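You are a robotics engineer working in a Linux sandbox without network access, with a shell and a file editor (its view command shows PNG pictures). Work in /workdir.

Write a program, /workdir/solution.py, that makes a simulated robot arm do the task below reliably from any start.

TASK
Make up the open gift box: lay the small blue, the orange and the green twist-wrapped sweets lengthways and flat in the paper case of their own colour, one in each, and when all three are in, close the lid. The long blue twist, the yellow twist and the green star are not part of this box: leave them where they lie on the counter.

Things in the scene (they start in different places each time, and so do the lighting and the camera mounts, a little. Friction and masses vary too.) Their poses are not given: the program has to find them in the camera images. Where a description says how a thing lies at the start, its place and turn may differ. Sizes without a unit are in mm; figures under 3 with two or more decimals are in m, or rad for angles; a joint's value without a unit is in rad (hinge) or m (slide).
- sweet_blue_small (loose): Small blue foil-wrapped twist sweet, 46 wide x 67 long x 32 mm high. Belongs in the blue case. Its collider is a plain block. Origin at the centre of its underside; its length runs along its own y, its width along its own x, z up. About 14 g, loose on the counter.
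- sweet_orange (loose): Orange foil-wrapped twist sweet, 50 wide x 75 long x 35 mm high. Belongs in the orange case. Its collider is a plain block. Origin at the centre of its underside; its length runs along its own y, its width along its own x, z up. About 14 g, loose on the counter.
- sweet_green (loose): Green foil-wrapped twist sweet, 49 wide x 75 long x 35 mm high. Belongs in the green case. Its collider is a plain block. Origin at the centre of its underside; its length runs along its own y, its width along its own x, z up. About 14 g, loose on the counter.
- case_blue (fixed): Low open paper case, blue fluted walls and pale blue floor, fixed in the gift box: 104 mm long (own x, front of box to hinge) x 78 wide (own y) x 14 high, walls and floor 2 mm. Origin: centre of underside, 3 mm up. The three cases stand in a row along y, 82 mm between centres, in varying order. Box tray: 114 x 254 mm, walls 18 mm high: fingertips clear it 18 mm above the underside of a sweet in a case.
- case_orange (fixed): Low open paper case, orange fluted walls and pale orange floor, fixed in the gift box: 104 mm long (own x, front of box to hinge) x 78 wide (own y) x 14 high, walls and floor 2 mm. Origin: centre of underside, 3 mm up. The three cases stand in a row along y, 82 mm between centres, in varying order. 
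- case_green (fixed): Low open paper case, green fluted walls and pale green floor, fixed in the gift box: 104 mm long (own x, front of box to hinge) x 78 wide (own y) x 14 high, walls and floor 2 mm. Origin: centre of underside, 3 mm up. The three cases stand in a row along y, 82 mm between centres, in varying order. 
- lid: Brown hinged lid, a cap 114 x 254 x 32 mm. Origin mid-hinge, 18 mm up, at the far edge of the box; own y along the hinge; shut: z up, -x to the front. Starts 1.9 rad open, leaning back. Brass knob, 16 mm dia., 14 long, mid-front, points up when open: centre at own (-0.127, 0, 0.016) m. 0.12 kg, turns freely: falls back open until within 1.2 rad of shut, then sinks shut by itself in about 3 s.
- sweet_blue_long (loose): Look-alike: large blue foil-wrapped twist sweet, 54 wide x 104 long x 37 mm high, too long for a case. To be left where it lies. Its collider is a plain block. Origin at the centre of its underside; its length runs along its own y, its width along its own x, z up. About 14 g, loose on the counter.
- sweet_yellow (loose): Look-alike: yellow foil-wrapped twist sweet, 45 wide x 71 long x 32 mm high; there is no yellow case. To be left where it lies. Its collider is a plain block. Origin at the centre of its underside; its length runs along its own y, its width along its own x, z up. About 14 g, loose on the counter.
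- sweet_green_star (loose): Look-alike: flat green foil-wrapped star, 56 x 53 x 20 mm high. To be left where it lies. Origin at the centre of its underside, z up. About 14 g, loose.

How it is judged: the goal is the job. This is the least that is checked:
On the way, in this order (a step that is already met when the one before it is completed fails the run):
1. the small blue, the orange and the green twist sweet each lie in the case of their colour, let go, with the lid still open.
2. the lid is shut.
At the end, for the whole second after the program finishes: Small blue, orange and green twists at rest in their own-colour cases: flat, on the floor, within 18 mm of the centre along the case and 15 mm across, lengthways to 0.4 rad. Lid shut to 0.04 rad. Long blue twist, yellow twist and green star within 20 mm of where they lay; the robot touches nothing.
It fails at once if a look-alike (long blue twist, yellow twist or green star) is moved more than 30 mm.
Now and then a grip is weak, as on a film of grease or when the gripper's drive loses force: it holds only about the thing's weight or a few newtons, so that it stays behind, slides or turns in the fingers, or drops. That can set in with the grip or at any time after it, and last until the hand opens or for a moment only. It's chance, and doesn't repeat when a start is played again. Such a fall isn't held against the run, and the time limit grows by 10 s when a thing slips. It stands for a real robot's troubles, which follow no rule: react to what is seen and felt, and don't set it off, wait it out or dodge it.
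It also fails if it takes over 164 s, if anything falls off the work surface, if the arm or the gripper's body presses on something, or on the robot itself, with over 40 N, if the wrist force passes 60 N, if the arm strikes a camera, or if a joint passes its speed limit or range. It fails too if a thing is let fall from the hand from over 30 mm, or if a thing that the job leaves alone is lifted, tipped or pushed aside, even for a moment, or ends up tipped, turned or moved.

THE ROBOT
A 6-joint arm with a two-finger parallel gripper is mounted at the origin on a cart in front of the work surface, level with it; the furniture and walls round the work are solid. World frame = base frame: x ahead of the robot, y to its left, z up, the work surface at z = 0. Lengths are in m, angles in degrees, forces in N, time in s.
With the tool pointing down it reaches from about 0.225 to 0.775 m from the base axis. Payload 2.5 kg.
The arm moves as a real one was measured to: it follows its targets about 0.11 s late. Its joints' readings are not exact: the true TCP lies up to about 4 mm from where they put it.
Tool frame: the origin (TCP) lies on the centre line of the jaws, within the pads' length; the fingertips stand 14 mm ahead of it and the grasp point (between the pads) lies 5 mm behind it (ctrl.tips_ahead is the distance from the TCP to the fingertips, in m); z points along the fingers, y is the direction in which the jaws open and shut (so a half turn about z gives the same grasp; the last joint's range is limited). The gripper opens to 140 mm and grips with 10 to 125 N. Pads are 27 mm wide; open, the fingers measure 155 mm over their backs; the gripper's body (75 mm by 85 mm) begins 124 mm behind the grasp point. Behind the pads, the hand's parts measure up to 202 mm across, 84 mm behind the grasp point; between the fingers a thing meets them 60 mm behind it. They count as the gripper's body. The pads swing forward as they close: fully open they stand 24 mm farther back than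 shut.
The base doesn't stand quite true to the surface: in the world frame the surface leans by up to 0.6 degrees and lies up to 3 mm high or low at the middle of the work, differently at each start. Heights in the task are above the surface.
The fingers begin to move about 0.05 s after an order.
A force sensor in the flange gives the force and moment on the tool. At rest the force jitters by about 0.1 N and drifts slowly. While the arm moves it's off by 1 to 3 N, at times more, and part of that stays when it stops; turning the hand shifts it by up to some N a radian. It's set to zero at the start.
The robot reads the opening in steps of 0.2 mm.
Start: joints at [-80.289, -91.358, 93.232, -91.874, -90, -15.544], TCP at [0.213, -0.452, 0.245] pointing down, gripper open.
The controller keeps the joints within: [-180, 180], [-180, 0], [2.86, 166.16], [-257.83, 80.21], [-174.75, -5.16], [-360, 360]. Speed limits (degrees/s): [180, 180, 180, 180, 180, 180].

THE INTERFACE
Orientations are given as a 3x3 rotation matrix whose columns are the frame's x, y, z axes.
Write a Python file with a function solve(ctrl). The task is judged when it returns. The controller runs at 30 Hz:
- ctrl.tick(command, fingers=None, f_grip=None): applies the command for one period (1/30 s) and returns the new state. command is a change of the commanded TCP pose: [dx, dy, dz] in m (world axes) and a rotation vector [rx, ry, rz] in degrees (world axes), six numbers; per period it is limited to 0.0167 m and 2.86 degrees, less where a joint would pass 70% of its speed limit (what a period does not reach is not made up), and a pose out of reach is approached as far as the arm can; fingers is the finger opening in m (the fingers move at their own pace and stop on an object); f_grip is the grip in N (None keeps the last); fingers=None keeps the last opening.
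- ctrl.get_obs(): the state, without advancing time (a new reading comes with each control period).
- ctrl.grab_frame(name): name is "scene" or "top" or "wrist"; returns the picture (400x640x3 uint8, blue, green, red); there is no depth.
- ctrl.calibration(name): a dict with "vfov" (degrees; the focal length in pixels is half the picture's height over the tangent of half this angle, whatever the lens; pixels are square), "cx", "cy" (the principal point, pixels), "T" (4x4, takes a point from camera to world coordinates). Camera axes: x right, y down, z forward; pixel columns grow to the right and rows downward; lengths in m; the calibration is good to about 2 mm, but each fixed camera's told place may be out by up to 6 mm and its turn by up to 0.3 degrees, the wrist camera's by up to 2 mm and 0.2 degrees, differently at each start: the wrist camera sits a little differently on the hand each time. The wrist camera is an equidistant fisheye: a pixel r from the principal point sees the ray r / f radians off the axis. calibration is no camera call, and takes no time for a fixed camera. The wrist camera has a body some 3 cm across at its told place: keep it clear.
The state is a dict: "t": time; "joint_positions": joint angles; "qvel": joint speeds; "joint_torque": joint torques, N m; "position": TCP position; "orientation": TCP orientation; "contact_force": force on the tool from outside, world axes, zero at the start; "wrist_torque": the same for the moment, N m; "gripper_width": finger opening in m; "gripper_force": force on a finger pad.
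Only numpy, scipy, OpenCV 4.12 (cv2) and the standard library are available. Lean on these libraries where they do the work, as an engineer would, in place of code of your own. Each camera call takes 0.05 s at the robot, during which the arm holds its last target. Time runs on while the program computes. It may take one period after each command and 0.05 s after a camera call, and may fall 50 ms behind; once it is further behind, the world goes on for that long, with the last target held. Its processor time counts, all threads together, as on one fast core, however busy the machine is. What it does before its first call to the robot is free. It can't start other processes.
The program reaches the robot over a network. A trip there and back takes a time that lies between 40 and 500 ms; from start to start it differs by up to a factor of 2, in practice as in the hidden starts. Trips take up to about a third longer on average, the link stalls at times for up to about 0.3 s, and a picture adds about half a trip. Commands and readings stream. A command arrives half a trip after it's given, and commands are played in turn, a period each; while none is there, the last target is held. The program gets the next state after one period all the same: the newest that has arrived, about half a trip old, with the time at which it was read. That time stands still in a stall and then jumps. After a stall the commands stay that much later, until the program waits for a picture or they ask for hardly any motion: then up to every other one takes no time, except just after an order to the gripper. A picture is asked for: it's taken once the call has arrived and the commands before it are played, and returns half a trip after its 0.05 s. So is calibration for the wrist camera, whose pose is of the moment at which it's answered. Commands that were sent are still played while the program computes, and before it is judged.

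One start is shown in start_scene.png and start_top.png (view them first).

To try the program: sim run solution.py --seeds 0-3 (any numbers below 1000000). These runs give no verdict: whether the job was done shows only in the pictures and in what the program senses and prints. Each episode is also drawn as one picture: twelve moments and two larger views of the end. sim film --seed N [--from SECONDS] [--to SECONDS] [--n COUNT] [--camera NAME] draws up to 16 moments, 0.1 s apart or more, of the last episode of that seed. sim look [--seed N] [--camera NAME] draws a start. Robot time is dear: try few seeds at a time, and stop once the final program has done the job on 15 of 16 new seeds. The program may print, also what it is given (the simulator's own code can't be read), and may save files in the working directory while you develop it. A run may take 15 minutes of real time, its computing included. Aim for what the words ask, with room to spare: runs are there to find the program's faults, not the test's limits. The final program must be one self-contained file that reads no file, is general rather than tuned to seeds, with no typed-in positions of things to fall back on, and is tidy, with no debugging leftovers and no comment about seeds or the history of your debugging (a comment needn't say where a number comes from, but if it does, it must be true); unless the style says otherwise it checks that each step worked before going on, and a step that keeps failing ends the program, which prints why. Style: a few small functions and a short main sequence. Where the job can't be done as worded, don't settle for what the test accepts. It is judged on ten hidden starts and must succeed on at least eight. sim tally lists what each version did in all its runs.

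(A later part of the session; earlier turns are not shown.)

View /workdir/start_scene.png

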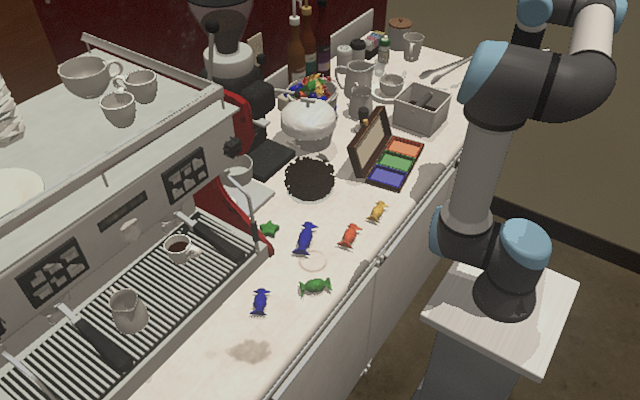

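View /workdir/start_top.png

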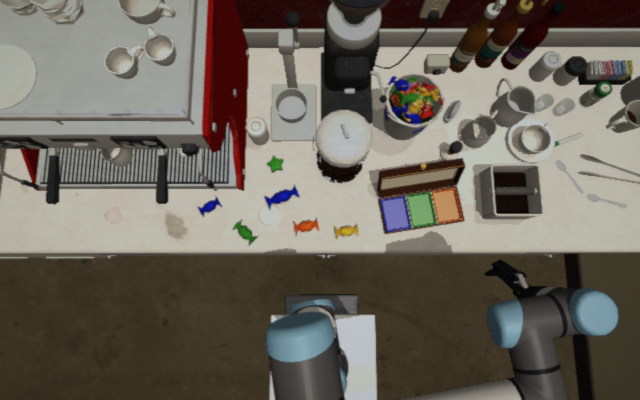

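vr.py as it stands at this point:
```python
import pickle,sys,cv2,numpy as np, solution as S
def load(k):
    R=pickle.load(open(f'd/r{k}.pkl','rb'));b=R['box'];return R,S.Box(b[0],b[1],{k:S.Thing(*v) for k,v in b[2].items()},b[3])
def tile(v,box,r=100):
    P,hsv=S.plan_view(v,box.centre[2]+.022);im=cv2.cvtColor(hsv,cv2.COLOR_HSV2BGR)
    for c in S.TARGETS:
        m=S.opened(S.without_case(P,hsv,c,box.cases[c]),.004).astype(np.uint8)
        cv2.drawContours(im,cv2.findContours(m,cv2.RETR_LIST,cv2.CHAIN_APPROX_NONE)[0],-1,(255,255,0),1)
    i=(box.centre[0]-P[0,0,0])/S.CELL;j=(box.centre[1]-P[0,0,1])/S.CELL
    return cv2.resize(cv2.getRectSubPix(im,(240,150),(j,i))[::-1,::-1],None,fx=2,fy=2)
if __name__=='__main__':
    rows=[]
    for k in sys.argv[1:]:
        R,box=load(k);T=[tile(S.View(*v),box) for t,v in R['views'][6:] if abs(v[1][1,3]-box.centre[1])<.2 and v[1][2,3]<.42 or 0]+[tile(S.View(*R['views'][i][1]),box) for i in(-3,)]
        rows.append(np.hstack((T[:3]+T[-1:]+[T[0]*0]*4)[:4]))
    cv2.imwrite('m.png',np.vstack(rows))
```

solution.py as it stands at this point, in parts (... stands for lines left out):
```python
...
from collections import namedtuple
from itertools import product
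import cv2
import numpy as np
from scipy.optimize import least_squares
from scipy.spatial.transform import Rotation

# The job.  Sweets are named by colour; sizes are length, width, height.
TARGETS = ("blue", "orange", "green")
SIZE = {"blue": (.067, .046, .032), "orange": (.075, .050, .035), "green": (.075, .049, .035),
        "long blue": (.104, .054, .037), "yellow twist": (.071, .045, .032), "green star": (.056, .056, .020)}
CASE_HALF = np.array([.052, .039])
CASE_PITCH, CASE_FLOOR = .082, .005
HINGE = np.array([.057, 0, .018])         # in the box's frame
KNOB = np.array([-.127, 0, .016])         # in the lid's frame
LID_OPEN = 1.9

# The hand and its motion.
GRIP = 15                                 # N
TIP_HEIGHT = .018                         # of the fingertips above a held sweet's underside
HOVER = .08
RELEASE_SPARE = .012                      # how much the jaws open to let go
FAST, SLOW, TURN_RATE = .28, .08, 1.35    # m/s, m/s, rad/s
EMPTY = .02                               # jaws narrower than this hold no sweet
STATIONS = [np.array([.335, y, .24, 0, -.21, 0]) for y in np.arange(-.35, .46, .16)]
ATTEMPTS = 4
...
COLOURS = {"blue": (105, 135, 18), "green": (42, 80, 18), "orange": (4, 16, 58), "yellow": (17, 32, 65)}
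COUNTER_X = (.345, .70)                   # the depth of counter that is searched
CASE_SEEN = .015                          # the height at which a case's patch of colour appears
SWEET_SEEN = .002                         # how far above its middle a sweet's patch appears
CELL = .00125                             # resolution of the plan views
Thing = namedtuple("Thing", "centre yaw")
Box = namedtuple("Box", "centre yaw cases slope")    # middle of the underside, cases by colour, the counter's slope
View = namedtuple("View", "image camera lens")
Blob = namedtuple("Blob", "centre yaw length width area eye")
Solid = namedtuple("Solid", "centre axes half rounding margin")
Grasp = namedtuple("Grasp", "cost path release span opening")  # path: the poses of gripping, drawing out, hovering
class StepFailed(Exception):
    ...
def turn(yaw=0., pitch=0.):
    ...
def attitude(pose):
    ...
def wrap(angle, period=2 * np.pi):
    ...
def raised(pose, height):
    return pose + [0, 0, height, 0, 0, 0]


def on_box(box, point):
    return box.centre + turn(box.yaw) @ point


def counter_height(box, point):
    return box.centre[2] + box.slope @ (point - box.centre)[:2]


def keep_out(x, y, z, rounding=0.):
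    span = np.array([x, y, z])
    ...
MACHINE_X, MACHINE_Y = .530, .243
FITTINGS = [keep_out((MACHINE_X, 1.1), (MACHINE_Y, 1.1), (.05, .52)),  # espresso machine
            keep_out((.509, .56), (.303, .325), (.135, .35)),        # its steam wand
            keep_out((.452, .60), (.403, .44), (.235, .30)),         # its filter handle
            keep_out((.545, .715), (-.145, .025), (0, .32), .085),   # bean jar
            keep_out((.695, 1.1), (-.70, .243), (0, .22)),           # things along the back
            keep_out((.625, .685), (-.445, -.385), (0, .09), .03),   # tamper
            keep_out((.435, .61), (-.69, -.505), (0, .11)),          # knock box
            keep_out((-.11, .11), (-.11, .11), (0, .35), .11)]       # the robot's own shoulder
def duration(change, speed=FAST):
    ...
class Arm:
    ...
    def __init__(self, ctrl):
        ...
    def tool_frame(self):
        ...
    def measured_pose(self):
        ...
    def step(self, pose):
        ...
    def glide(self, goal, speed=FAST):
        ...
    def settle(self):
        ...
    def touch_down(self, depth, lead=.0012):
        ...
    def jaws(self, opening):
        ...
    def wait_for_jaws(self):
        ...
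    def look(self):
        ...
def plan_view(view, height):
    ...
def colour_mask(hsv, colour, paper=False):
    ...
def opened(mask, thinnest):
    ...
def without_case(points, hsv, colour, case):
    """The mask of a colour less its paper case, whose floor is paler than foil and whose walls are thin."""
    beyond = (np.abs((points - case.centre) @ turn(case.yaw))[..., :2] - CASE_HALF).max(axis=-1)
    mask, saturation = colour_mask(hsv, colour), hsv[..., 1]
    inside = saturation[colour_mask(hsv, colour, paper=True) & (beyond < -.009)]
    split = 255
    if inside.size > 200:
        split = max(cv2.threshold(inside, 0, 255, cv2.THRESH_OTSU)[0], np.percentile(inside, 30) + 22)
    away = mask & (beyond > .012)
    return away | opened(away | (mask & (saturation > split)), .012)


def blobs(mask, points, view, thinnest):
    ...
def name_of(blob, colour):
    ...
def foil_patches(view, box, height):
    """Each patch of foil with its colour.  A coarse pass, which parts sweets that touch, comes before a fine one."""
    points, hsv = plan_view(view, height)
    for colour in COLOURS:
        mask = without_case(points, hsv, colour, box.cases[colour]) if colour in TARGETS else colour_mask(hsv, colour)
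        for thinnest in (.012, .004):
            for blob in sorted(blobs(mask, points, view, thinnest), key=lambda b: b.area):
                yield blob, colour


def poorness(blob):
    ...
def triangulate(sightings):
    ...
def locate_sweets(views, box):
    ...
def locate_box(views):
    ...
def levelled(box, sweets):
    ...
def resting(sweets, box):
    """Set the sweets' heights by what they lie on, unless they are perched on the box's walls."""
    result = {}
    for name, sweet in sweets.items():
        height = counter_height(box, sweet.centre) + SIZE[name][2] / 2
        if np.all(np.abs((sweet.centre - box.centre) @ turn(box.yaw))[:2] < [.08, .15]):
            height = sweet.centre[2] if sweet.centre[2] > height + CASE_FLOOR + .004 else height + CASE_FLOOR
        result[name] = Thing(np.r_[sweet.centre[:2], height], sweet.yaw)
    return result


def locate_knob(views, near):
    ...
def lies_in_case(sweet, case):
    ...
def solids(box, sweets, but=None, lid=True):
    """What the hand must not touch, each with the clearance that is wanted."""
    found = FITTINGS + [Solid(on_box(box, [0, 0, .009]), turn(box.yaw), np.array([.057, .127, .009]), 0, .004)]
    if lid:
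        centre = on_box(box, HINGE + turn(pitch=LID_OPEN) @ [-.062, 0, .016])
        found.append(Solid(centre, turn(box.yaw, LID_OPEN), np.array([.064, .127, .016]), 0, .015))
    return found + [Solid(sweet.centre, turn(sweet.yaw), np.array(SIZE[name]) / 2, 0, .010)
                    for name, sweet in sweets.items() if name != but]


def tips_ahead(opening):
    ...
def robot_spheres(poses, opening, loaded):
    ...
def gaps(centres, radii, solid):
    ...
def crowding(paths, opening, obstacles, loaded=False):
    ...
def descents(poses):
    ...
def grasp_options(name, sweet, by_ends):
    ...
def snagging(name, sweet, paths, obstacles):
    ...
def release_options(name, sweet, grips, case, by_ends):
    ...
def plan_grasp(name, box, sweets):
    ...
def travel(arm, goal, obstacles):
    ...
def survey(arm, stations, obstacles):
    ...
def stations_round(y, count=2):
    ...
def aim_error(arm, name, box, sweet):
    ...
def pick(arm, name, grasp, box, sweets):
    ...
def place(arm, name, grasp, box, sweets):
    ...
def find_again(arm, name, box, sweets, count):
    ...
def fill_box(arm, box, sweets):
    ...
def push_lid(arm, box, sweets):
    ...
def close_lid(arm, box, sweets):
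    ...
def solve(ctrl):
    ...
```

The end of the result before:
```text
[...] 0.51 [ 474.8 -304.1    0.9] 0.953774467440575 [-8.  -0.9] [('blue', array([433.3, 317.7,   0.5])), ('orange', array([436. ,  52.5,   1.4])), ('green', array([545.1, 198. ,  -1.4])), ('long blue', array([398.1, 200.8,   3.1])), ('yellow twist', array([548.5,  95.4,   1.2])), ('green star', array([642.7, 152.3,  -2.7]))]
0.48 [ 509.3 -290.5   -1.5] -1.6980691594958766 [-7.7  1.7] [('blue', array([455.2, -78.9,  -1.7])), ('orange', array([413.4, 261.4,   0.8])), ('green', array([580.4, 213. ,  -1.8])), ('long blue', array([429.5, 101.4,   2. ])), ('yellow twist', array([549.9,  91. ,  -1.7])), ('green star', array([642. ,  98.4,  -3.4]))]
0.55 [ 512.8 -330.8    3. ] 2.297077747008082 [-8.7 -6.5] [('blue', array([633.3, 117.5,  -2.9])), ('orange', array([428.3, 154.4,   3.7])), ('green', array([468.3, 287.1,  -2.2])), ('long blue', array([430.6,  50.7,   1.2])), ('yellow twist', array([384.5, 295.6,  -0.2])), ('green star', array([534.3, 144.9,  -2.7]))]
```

```bash
cd /workdir; python3 - <<'E'
s=open('solution.py').read()
def rep(a,b):
    global s
    assert s.count(a)==1,(a,s.count(a)); s=s.replace(a,b)
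rep('''        mask = without_case(points, hsv, colour, box.cases[colour]) if colour in TARGETS else colour_mask(hsv, colour)
''','''        if colour in TARGETS:
            mask = without_case(points, hsv, colour, box.cases[colour])
        else:
            mask = colour_mask(hsv, colour) & (beyond(points, box, TRAY_HALF) > 0)
''')
rep('''    beyond = (np.abs((points - case.centre) @ turn(case.yaw))[..., :2] - CASE_HALF).max(axis=-1)
''','''    outside = beyond(points, case, CASE_HALF)
''')
rep("(beyond < -.009)","(outside < -.009)");rep("(beyond > .012)","(outside > .012)")
rep("if np.all(np.abs((sweet.centre - box.centre) @ turn(box.yaw))[:2] < [.08, .15]):","if beyond(sweet.centre, box, TRAY_HALF) < .02:")
rep("CASE_HALF = np.array([.052, .039])","TRAY_HALF, CASE_HALF = np.array([.057, .127]), np.array([.052, .039])")
rep("np.array([.057, .127, .009])","np.r_[TRAY_HALF, .009]")
rep('''def counter_height''','''def beyond(points, thing, half):
    """How far points lie outside a thing's rectangle, seen from above; negative inside."""
    return (np.abs((points - thing.centre) @ turn(thing.yaw))[..., :2] - half).max(axis=-1)


def counter_height''')
open('solution.py','w').write(s)
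E
sh mkdev.sh; for s in 19 6 118; do sim run dev.py --seeds $s; done
```

```text
seed 19: ran (89.12 s, 2.64 s of it while the program computed)
  peaks (forces smoothed over 0.04 s; joint_speed as a share of its limit): {'wrist_N': 14.48, 'joint_speed': 0.51}
  printed:
    seen {'blue': [532, 240, -4, -13], 'orange': [459, 23, 2, -86], 'green': [402, 357, 2, -36], 'long blue': [409, 131, -2, 79], 'yellow twist': [537, 84, 1, 83], 'green star': [642, 172, -1, 17]}
    box [ 469.8 -216.8   -5.7] -> -3.3 slope [-1.1  6.5] yaw -15
    9.3 pick orange 0.04 [94.5  0.   0. ] 0.07200000000000001
      aim [-0.1 -1.3]
      width 49.9 force 14.6
      touch at +1.4 mm from plan, peak 13.1 N, 5.6 s
    seen {'orange': [496, -139, 2, -13, 'case', 6, 0]}
    32.9 pick green 0.11 [-36.4 -11.5   0. ] 0.07100000000000001
      aim [-0.8 -1. ]
      width 48.3 force 14.9
      touch at +2.4 mm from plan, peak 11.5 N, 5.3 s
    seen {'orange': [496, -138, 2, -13, 'case', 5, 1], 'green': [477, -219, -4, -13, 'case', 7, 0]}
    54.0 pick blue 0.7 [-103.4   22.9    0. ] 0.089
      aim [-4.1 -2.2]
      width 66.1 force 15.4
      touch at +0.0 mm from plan, peak 14.6 N, 5.3 s
    seen {'blue': [451, -294, 3, -16, 'case', 2, 2], 'orange': [496, -139, 4, -13, 'case', 5, 0], 'green': [476, -219, -2, -13, 'case', 6, 0]}
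    knob [ 2.4 -0.3  1.6]
    Done: the three sweets are in their cases and the lid is shut.
    d/r1.pkl
seed 19 drawn, picture: /workdir/pics/film_10_19.png
1 run
seed 6: ran (88.53 s, 0.97 s of it while the program computed)
  peaks (forces smoothed over 0.04 s; joint_speed as a share of its limit): {'wrist_N': 13.37, 'joint_speed': 0.51}
  printed:
    seen {'blue': [442, 302, 1, -32], 'orange': [533, 66, -1, -4], 'green': [418, 464, 3, 49], 'long blue': [428, 53, 1, -17], 'yellow twist': [601, 177, 3, -76], 'green star': [520, 159, 1, 20]}
    box [ 506.5 -289.     0.9] -> 0.5 slope [0.7 2.2] yaw -5
    8.9 pick blue 0.09 [-32.1 -11.5   0. ] 0.068
      aim [-2. -0.]
      width 45.5 force 15.1
      touch at +0.6 mm from plan, peak 11.4 N, 4.7 s
    seen {'blue': [510, -292, 5, -3, 'case', 4, -2], 'orange': [534, 66, 1, -2]}
    29.3 pick orange 0.1 [176.3   0.    0. ] 0.07200000000000001
      aim [-2.5  2.8]
      width 49.1 force 15.2
      touch at +0.9 mm from plan, peak 13.8 N, 5.3 s
    seen {'blue': [510, -292, 4, -2, 'case', 4, -2], 'orange': [519, -210, 4, -4, 'case', 6, -2]}
    52.9 pick green 0.23 [-130.6   22.9    0. ] 0.07100000000000001
      aim [-3.   1.5]
      width 48.1 force 15.6
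      touch at +0.3 mm from plan, peak 8.8 N, 5.4 s
    seen {'blue': [510, -292, 4, -3, 'case', 4, -2], 'orange': [519, -210, 5, -4, 'case', 6, -2], 'green': [506, -372, 6, -5, 'case', 6, -1]}
    knob [ 2.4 -0.9  2.3]
    Done: the three sweets are in their cases and the lid is shut.
    d/r2.pkl
seed 6 drawn, picture: /workdir/pics/film_11_6.png
1 run
seed 118: stopped at 84.80 s: the force at the wrist passed 60 N (84.8 s, 2.9 s of it while the program computed)
  peaks (forces smoothed over 0.04 s; joint_speed as a share of its limit): {'wrist_N': 63.02, 'joint_speed': 0.52}
  printed:
    seen {'blue': [426, 85, -4, 60], 'orange': [597, 209, -3, -35], 'green': [385, 395, 2, -78], 'long blue': [460, 235, 3, -82], 'yellow twist': [537, 74, -1, -65], 'green star': [636, 88, -5, -4]}
    box [ 495.3 -216.2   -5. ] -> -4.9 slope [-6.3  8.9] yaw -10
    9.2 pick blue 0.11 [59.9 11.5  0. ] 0.068
      aim [-0.1  0.5]
      width 45.8 force 14.7
      touch at +3.0 mm from plan, peak 11.1 N, 4.5 s
    seen {'blue': [516, -138, -1, -8, 'case', 7, -1], 'orange': [598, 210, -4, -36]}
    32.4 pick green 0.19 [-77.6  11.5   0. ] 0.07100000000000001
      aim [-1.2 -2. ]
      width 48.3 force 14.9
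      touch at +3.4 mm from plan, peak 15.2 N, 4.8 s
    seen {'blue': [516, -137, -1, -8, 'case', 7, -1], 'green': [497, -218, -1, -7, 'case', 3, -2]}
    55.3 pick orange 1.06 [ 55.1 -34.4   0. ] 0.097
      aim [-2.7  2.5]
      width 74.5 force 15.4
      touch at +0.5 mm from plan, peak 14.2 N, 5.7 s
    seen {'blue': [516, -138, 0, -7, 'case', 7, -1], 'orange': [481, -300, -2, -8, 'case', 0, -3], 'green': [498, -218, -1, -8, 'case', 3, -2]}
    d/r3.pkl
seed 118 drawn, picture: /workdir/pics/film_12_118.png
1 run
```

```bash
cd /workdir; python3 - <<'E'
import pickle,numpy as np
np.set_printoptions(precision=1,suppress=True,linewidth=200)
L=np.array(pickle.load(open('d/r3.pkl','rb'))['log'])
for r in L[-90::3]: print('%.2f'%r[0],r[1:5]*1e3,r[5:9],r[9:12]*1e3,np.degrees(r[12:]))
E
sim film --seed 118 --from 82.5 --to 84.8 --n 6 --camera scene; python3 vr.py 1 2 3
```

View /workdir/pics/film_12_118.png

```text
81.78 [ 621.  -277.1  183.8   30. ] [ 0.   1.2 -0.6 -1. ] [ 634.2 -281.   181.1] [-9.9 -0.   0. ]
81.90 [ 632.2 -280.4  181.    30. ] [ 0.   0.3 -0.2 -0.6] [ 634.2 -281.   181.1] [-9.9 -0.   0. ]
82.01 [ 634.  -280.9  180.8   30. ] [ 0.  -0.5  0.1 -0.2] [ 634.2 -281.   181.1] [-9.9 -0.   0. ]
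82.08 [ 634.2 -281.   181.    30. ] [ 0.  -1.2  0.4  0.4] [ 634.2 -281.   181.1] [-9.9  0.   0. ]
82.21 [ 634.2 -281.   181.1   30. ] [ 0.  -1.3  0.4  0.2] [ 634.2 -281.   180.8] [-9.9  0.   0. ]
82.28 [ 634.2 -281.   181.1   30. ] [ 0.  -1.   0.7  0.2] [ 634.2 -281.   177.7] [-9.9  0.   0. ]
82.38 [ 634.2 -281.   181.1   30. ] [ 0.  -1.   0.1  0.1] [ 634.2 -281.   170.7] [-9.9  0.   0. ]
82.51 [ 634.3 -281.   178.7   30. ] [ 0.  -1.1  0.5  1.1] [ 634.2 -281.   163. ] [-9.9  0.   0. ]
82.60 [ 634.3 -281.1  173.7   30. ] [ 0.  -0.4  0.4  0.6] [ 634.2 -281.   155.2] [-9.9  0.   0. ]
82.70 [ 634.2 -281.   166.3   30. ] [ 0.  -0.9 -0.   0.9] [ 634.2 -281.   147.4] [-9.9  0.   0. ]
82.80 [ 634.2 -281.   158.5   30. ] [ 0.  -0.4  0.3  0. ] [ 634.2 -281.   139.6] [-9.9  0.   0. ]
82.90 [ 634.2 -281.   150.7   30. ] [ 0.  -0.4  0.6  0.8] [ 634.2 -281.   131.9] [-9.9  0.   0. ]
83.01 [ 634.2 -281.   142.8   30. ] [ 0.  -0.7  0.1  0.1] [ 634.2 -281.   124.1] [-9.9  0.   0. ]
83.08 [ 634.2 -281.   137.1   30. ] [ 0.  -0.8 -0.3  0.6] [ 634.2 -281.   116.6] [-9.9  0.   0. ]
83.21 [ 634.2 -281.   127.4   30. ] [ 0.  -1.2 -0.3  0.1] [ 634.2 -281.   112. ] [-9.9  0.   0. ]
83.28 [ 634.2 -281.   121.6   30. ] [ 0.  -1.   0.1  0.1] [ 634.2 -281.   111.1] [-9.9  0.   0. ]
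83.40 [ 634.1 -280.9  114.2   30. ] [ 0.  -0.9  0.6  0.2] [ 634.2 -281.   111.1] [-9.9  0.   0. ]
83.50 [ 634.1 -280.9  111.6   30. ] [ 0.  -0.9  0.3  0.2] [ 632.8 -280.7  111.1] [-9.9  0.   0. ]
83.60 [ 634.1 -281.   111.1   30. ] [ 0.  -0.6 -0.   0.6] [ 628.3 -280.   111.1] [-9.9  0.   0. ]
83.69 [ 633.5 -280.9  111.1   30. ] [ 0.  -0.4  0.4  0.3] [ 622.5 -279.   111.1] [-9.9  0.   0. ]
83.78 [ 630.8 -280.4  111.    30. ] [ 0.  -0.1  0.6  0.4] [ 616.7 -277.9  111.1] [-9.9  0.   0. ]
83.88 [ 626.1 -279.6  111.1   30. ] [ 0.  -0.2 -0.7  0. ] [ 610.8 -276.9  111.1] [-9.9  0.   0. ]
83.97 [ 621.4 -278.8  111.1   30. ] [ 0.  -0.2  0.5  0.2] [ 604.9 -275.9  111.1] [-9.9  0.   0. ]
84.10 [ 614.6 -277.6  111.5   30. ] [ 0.9  1.1 -1.1  1.9] [ 599.1 -274.9  111.1] [-9.9  0.   0. ]
84.20 [ 608.7 -276.6  111.4   30. ] [0.7 0.8 0.6 1.4] [ 593.2 -273.9  111.1] [-9.9  0.   0. ]
84.28 [ 603.7 -275.7  111.3   30. ] [0.5 0.8 0.2 1.2] [ 587.4 -272.8  111.1] [-9.9  0.   0. ]
84.40 [ 596.8 -274.5  111.3   30. ] [ 0.4  0.5 -0.2  1. ] [ 581.5 -271.8  111.1] [-9.9  0.   0. ]
84.47 [ 592.9 -273.8  111.3   30. ] [0.4 0.6 0.1 0.7] [ 575.7 -270.8  111.1] [-9.9  0.   0. ]
84.61 [ 584.7 -272.4  111.3   30. ] [ 0.6  1.  -0.4  1.6] [ 569.8 -269.8  111.1] [-9.9  0.   0. ]
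84.71 [ 580.4 -271.7  111.8   30. ] [ 14.7  29.1  -8.9 -14.4] [ 564.  -268.8  111.1] [-9.9  0.   0. ]
picture: /workdir/pics/part_0_118.png
```

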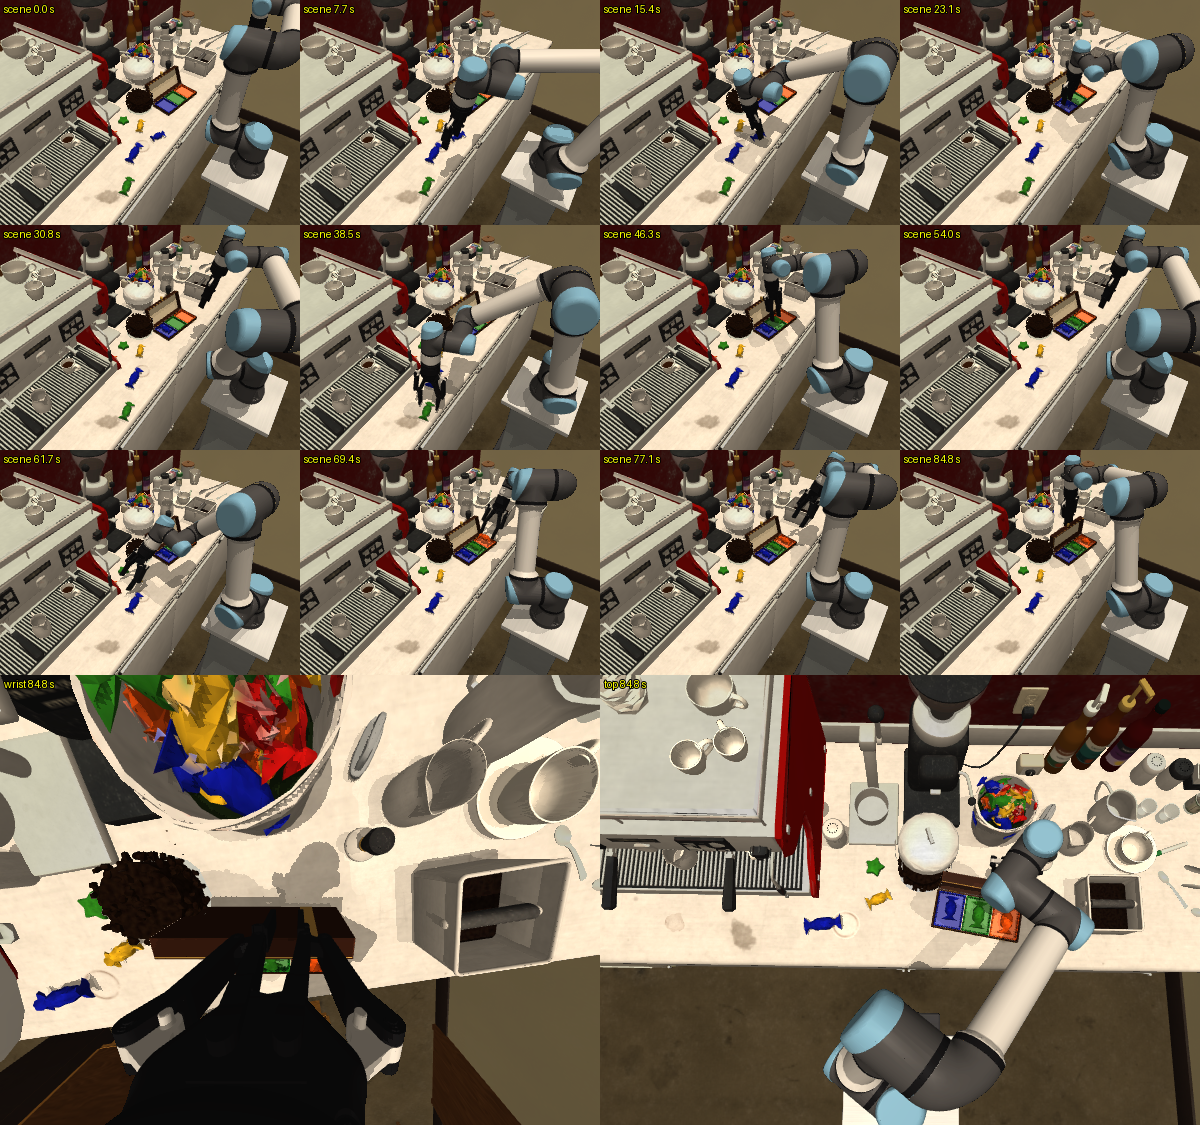

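View /workdir/pics/part_0_118.png

```bash
cd /workdir; python3 - <<'E'
import pickle,numpy as np,cv2
np.set_printoptions(precision=1,suppress=True,linewidth=200)
for k in (1,2):
  L=np.array(pickle.load(open(f'd/r{k}.pkl','rb'))['log'])
  i=np.where((abs(L[:,4]-.03)<.001)&(L[:,3]<.125))[0]
  for r in L[i[8:60:2]]: print('%.2f'%r[0],r[1:5]*1e3,r[5:9],np.degrees(r[12]))
  print()
V=pickle.load(open('d/r3.pkl','rb'))['views']
ims=[cv2.resize(cv2.convertScaleAbs(V[i][1][0][:170,a:a+300],alpha=1.0),None,fx=3,fy=3,interpolation=cv2.INTER_CUBIC) for i,a in((1,100),(2,230),(3,300),(0,60))]
cv2.imwrite('m.png',np.vstack([np.hstack(ims[:2]),np.hstack(ims[2:])]))
E
```

View /workdir/m.png

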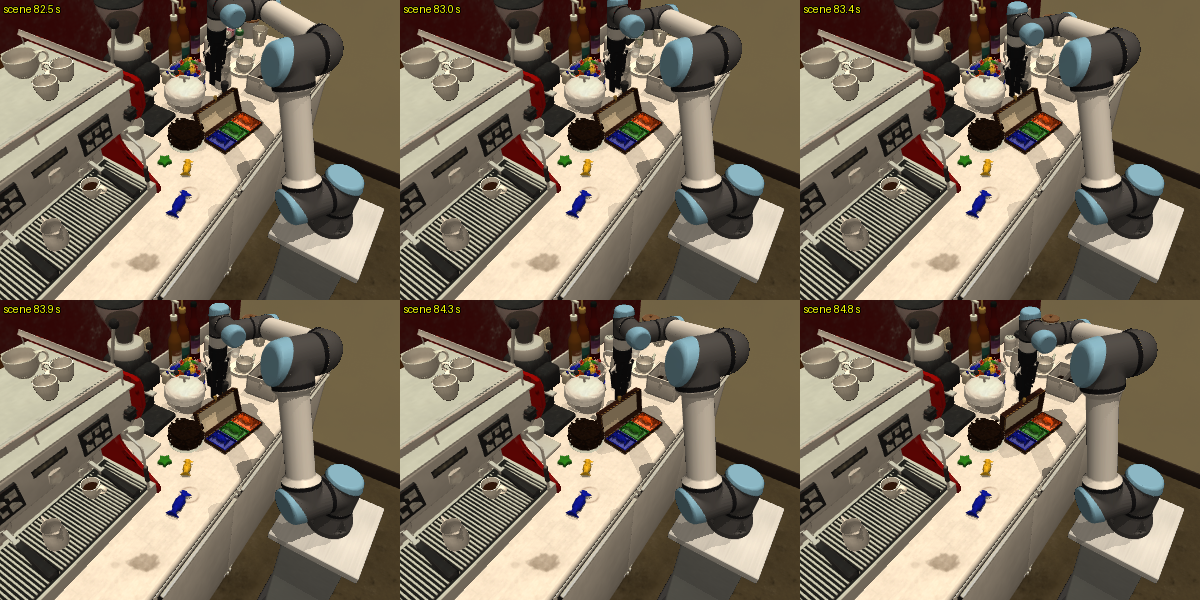

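```text
81.81 [ 612.7 -255.   112.8   30. ] [ 0.  -1.4 -0.2  0.5] -14.956954401440225
81.87 [ 612.7 -255.   112.7   30. ] [ 0.  -0.6 -0.5  0.5] -14.956954401440225
81.93 [ 612.2 -254.9  112.6   30. ] [ 0.  -0.6 -0.4  0.2] -14.956954401440225
82.00 [ 610.9 -254.5  112.6   30. ] [ 0.  -0.4 -0.2  0.1] -14.956954401440225
82.04 [ 609.5 -254.1  112.6   30. ] [ 0.  -0.1  0.  -0.4] -14.956954401440225
82.13 [ 605.1 -253.   112.6   30. ] [ 0.  -0.6 -0.2 -0.1] -14.956954401440225
82.20 [ 601.7 -252.1  112.6   30. ] [ 0.  -1.3  0.2  0.4] -14.956954401440225
82.28 [ 597.7 -251.   112.8   30. ] [ 0.9  0.1 -0.4  1.9] -14.956954401440225
82.34 [ 594.  -250.   112.9   30. ] [ 0.8  1.  -0.5  0.8] -14.956954401440225
82.40 [ 590.6 -249.1  112.9   30. ] [0.7 0.6 0.1 1. ] -14.956954401440225
82.47 [ 586.3 -248.   112.9   30. ] [0.6 0.4 0.3 0.6] -14.956954401440225
82.54 [ 582.4 -246.9  112.8   30. ] [ 0.5  0.5 -0.3  0.5] -14.956954401440225
82.62 [ 578.1 -245.8  112.8   30. ] [ 0.4  0.2 -0.2  0.6] -14.956954401440225
82.67 [ 575.3 -245.   112.8   30. ] [ 0.4  0.2 -0.5  0. ] -14.956954401440225
82.72 [ 572.6 -244.3  112.8   30. ] [ 0.4  0.2 -0.3  0.5] -14.956954401440225
82.81 [ 567.5 -242.9  112.8   30. ] [ 0.3 -0.1 -0.6  0.1] -14.956954401440225
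82.87 [ 564.2 -242.1  112.8   30. ] [ 0.5  0.3 -0.1  0.7] -14.956954401440225
82.93 [ 560.4 -241.   112.8   30. ] [ 0.5 -0.2 -0.9  0.5] -14.956954401440225
83.01 [ 556.1 -239.9  112.8   30. ] [ 0.5 -0.  -0.3  0.4] -14.956954401440225
83.08 [ 552.2 -238.9  112.8   30. ] [ 0.4 -0.   0.   0.5] -14.956954401440225
83.13 [ 548.9 -238.   112.8   30. ] [ 0.4 -0.2 -0.1  0.7] -14.956954401440225
83.21 [ 544.6 -236.8  112.8   30. ] [ 0.4  0.  -0.2  0.5] -14.956954401440225
83.28 [ 540.7 -235.8  112.8   30. ] [ 0.4  0.3 -0.3  0.9] -14.956954401440225
83.35 [ 536.4 -234.6  112.8   30. ] [0.3 0.1 0.1 0.5] -14.956954401440225
83.40 [ 533.5 -233.9  112.8   30. ] [ 0.2  0.2 -0.1  0.1] -14.956954401440225
83.47 [ 529.6 -232.8  112.7   30. ] [ 0.1 -0.3 -0.2 -0.7] -14.956954401440225

81.34 [ 650.7 -340.8  116.5   30. ] [ 0.  -6.  -0.6  0.6] -4.634603115449325
81.41 [ 650.3 -340.8  116.4   30. ] [ 0.  -5.3 -0.1  0.1] -4.634603115449325
81.47 [ 649.1 -340.6  116.4   30. ] [ 0.  -4.9 -0.6  0.4] -4.634603115449325
81.51 [ 648.1 -340.5  116.4   30. ] [ 0.  -4.9 -0.9  0. ] -4.634603115449325
81.61 [ 643.9 -340.2  116.4   30. ] [ 0.  -5.7 -1.4  0.2] -4.634603115449325
81.67 [ 640.3 -339.9  116.4   30. ] [ 0.  -5.6 -0.9 -0.4] -4.634603115449325
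81.73 [ 637.2 -339.7  116.6   30. ] [ 1.2 -3.  -0.5  2.3] -4.634603115449325
81.80 [ 633.4 -339.4  116.9   30. ] [ 1.  -3.5 -1.2  1.7] -4.634603115449325
81.87 [ 629.4 -339.1  116.8   30. ] [ 0.8 -3.6 -0.8  1.5] -4.634603115449325
81.93 [ 625.4 -338.8  116.8   30. ] [ 0.7 -4.  -0.5  1.2] -4.634603115449325
82.01 [ 620.9 -338.4  116.7   30. ] [ 0.6 -4.3 -0.3  0.8] -4.634603115449325
82.05 [ 618.4 -338.2  116.7   30. ] [ 0.5 -4.4 -0.1  0.6] -4.634603115449325
82.13 [ 613.4 -337.8  116.6   30. ] [ 0.4 -5.1 -1.1  1. ] -4.634603115449325
82.21 [ 609.1 -337.5  116.6   30. ] [ 0.4 -5.  -0.5  0.1] -4.634603115449325
82.27 [ 605.9 -337.2  116.6   30. ] [ 0.3 -5.  -0.8  0.6] -4.634603115449325
82.34 [ 601.6 -336.8  116.6   30. ] [ 0.5 -4.6 -0.8  0.9] -4.634603115449325
82.38 [ 599.1 -336.6  116.7   30. ] [ 0.5 -5.  -0.1  0.4] -4.634603115449325
82.48 [ 593.2 -336.2  116.6   30. ] [ 0.5 -4.4 -0.7  1.3] -4.634603115449325
82.53 [ 590.2 -335.9  116.7   30. ] [ 0.5 -4.1 -0.4  0.9] -4.634603115449325
82.61 [ 585.8 -335.6  116.7   30. ] [ 0.5 -4.5 -0.7  1. ] -4.634603115449325
82.67 [ 581.8 -335.3  116.6   30. ] [ 0.4 -5.1  0.5  1.1] -4.634603115449325
82.73 [ 578.4 -335.   116.6   30. ] [ 0.4 -5.2 -0.7  1.1] -4.634603115449325
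82.81 [ 573.9 -334.6  116.6   30. ] [ 0.3 -5.6 -0.4  0.6] -4.634603115449325
82.86 [ 570.9 -334.4  116.6   30. ] [ 0.3 -5.7 -0.2  0.8] -4.634603115449325
82.93 [ 566.4 -334.   116.6   30. ] [ 0.1 -5.2 -0.7 -0.5] -4.634603115449325
83.01 [ 562.  -333.6  116.5   30. ] [ 0.1 -5.2 -0.7 -0.2] -4.634603115449325
```

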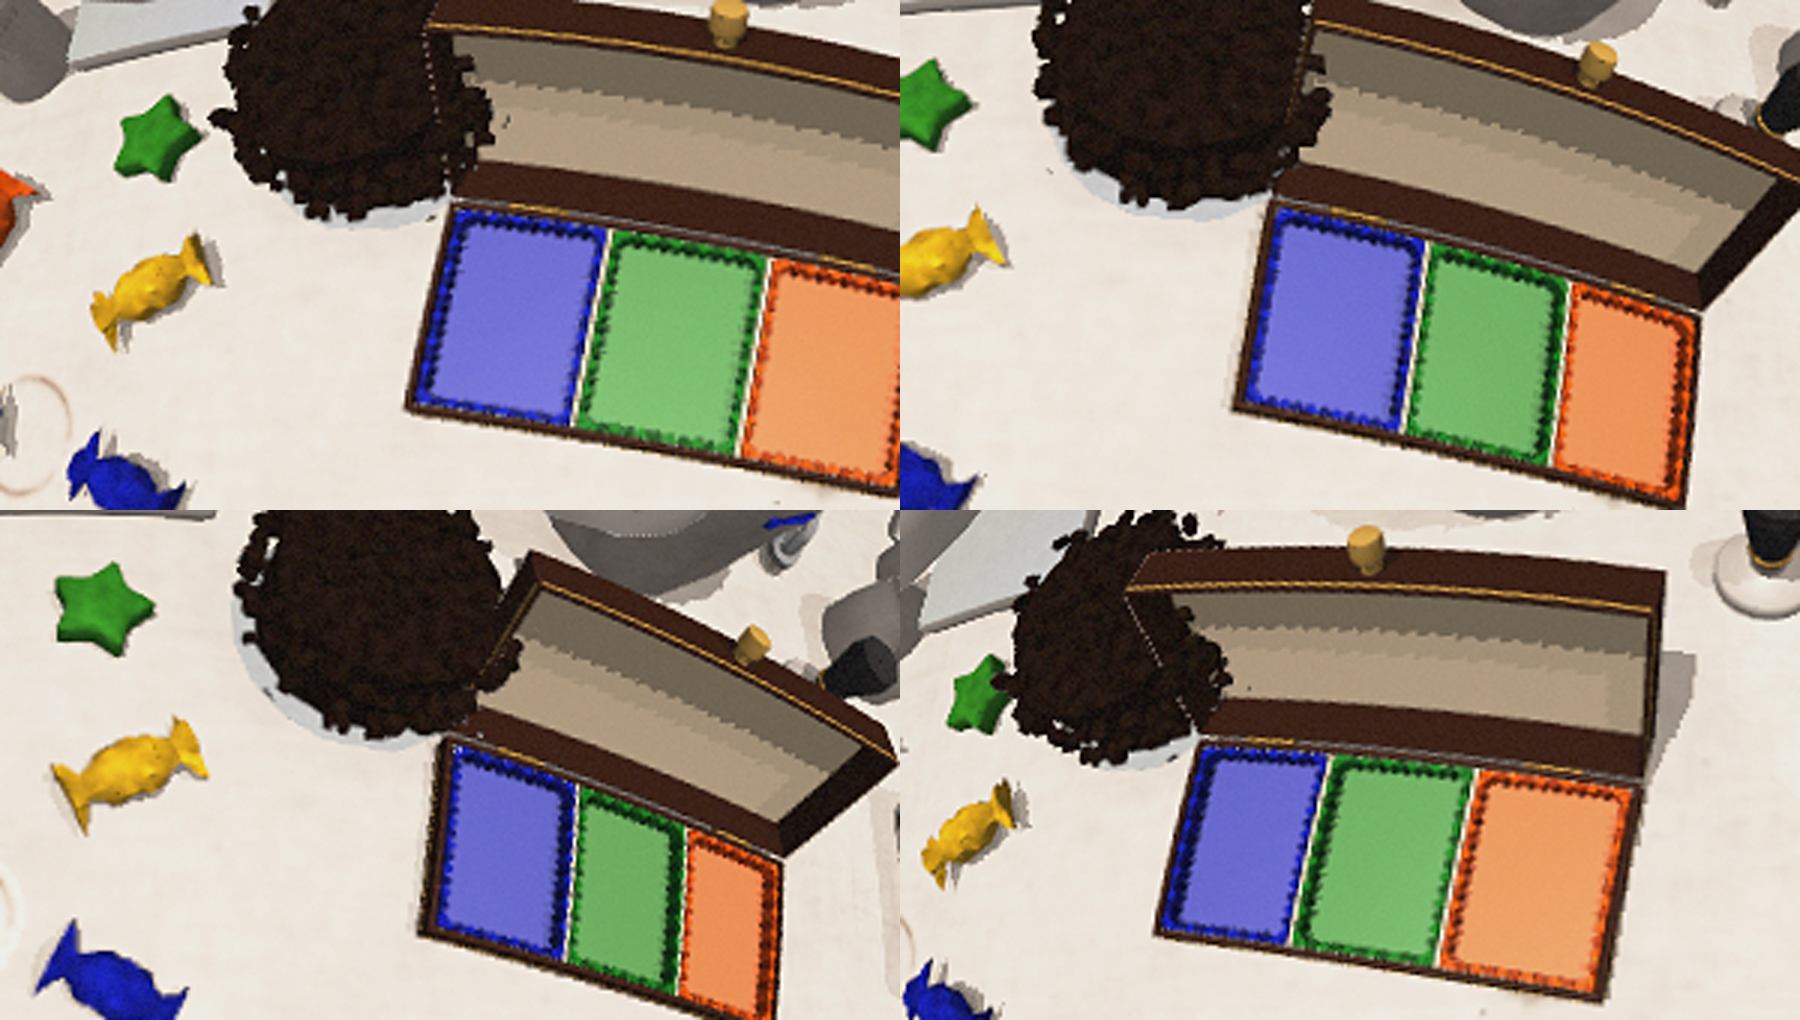

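```bash
cd /workdir; cat solution.py > lidtest.py; cat >> lidtest.py <<'E'
def solve(ctrl):
    np.set_printoptions(precision=1,suppress=True)
    arm=Arm(ctrl);arm.jaws(.03);box=locate_box(survey(arm,STATIONS[:3],FITTINGS))
    for y,pitch,h in ((-.04,0,.116),(-.07,.3,.116)):
        p=np.r_[on_box(box,[.057+.091,y,h]),box.yaw,pitch,0]
        travel(arm,raised(p,.07),solids(box,{}));arm.glide(p,SLOW);arm.settle()
        d=-turn(box.yaw)[:,0];arm.glide(p+np.r_[d*.035,0,0,0],.06);arm.settle();f0=arm.state['contact_force']
        for i in range(200):
            s=(arm.pose-p)[:3]@d;m=(arm.state['position']-p[:3])@d;f=(arm.state['contact_force']-f0)@turn(box.yaw)
            if i%15==0: print(round(m*1e3,1),f)
            if np.linalg.norm(f)>8 or s>.068: print('stop',round(m*1e3,1),f);break
            arm.step(arm.pose+np.r_[d*np.clip(m+.002-s,0,.0004),0,0,0])
        arm.glide(p,.06);arm.glide(raised(p,.07));arm.settle()
E
sim run lidtest.py --seeds 118
```

```text
seed 118: stopped at 17.61 s: the arm or the gripper's body pressed on something with over 40 N (gripper body on pail_c29) (17.61 s, 0.09 s of it while the program computed)
  peaks (forces smoothed over 0.04 s; joint_speed as a share of its limit): {'wrist_N': 41.3, 'joint_speed': 0.59}
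  printed:
    34.6 [0. 0. 0.]
    36.9 [0.5 0.  0.6]
    40.4 [-0.3 -0.4  0.4]
    42.4 [ 0.  -0.   0.5]
    45.2 [-0.   0.4  0.2]
    48.2 [-0.6  0.   0.6]
    51.5 [-0.1 -0.1  0.5]
    stop 53.2 [ 8.2 -0.5 -2.4]
seed 118 drawn, picture: /workdir/pics/film_13_118.png
1 run
```

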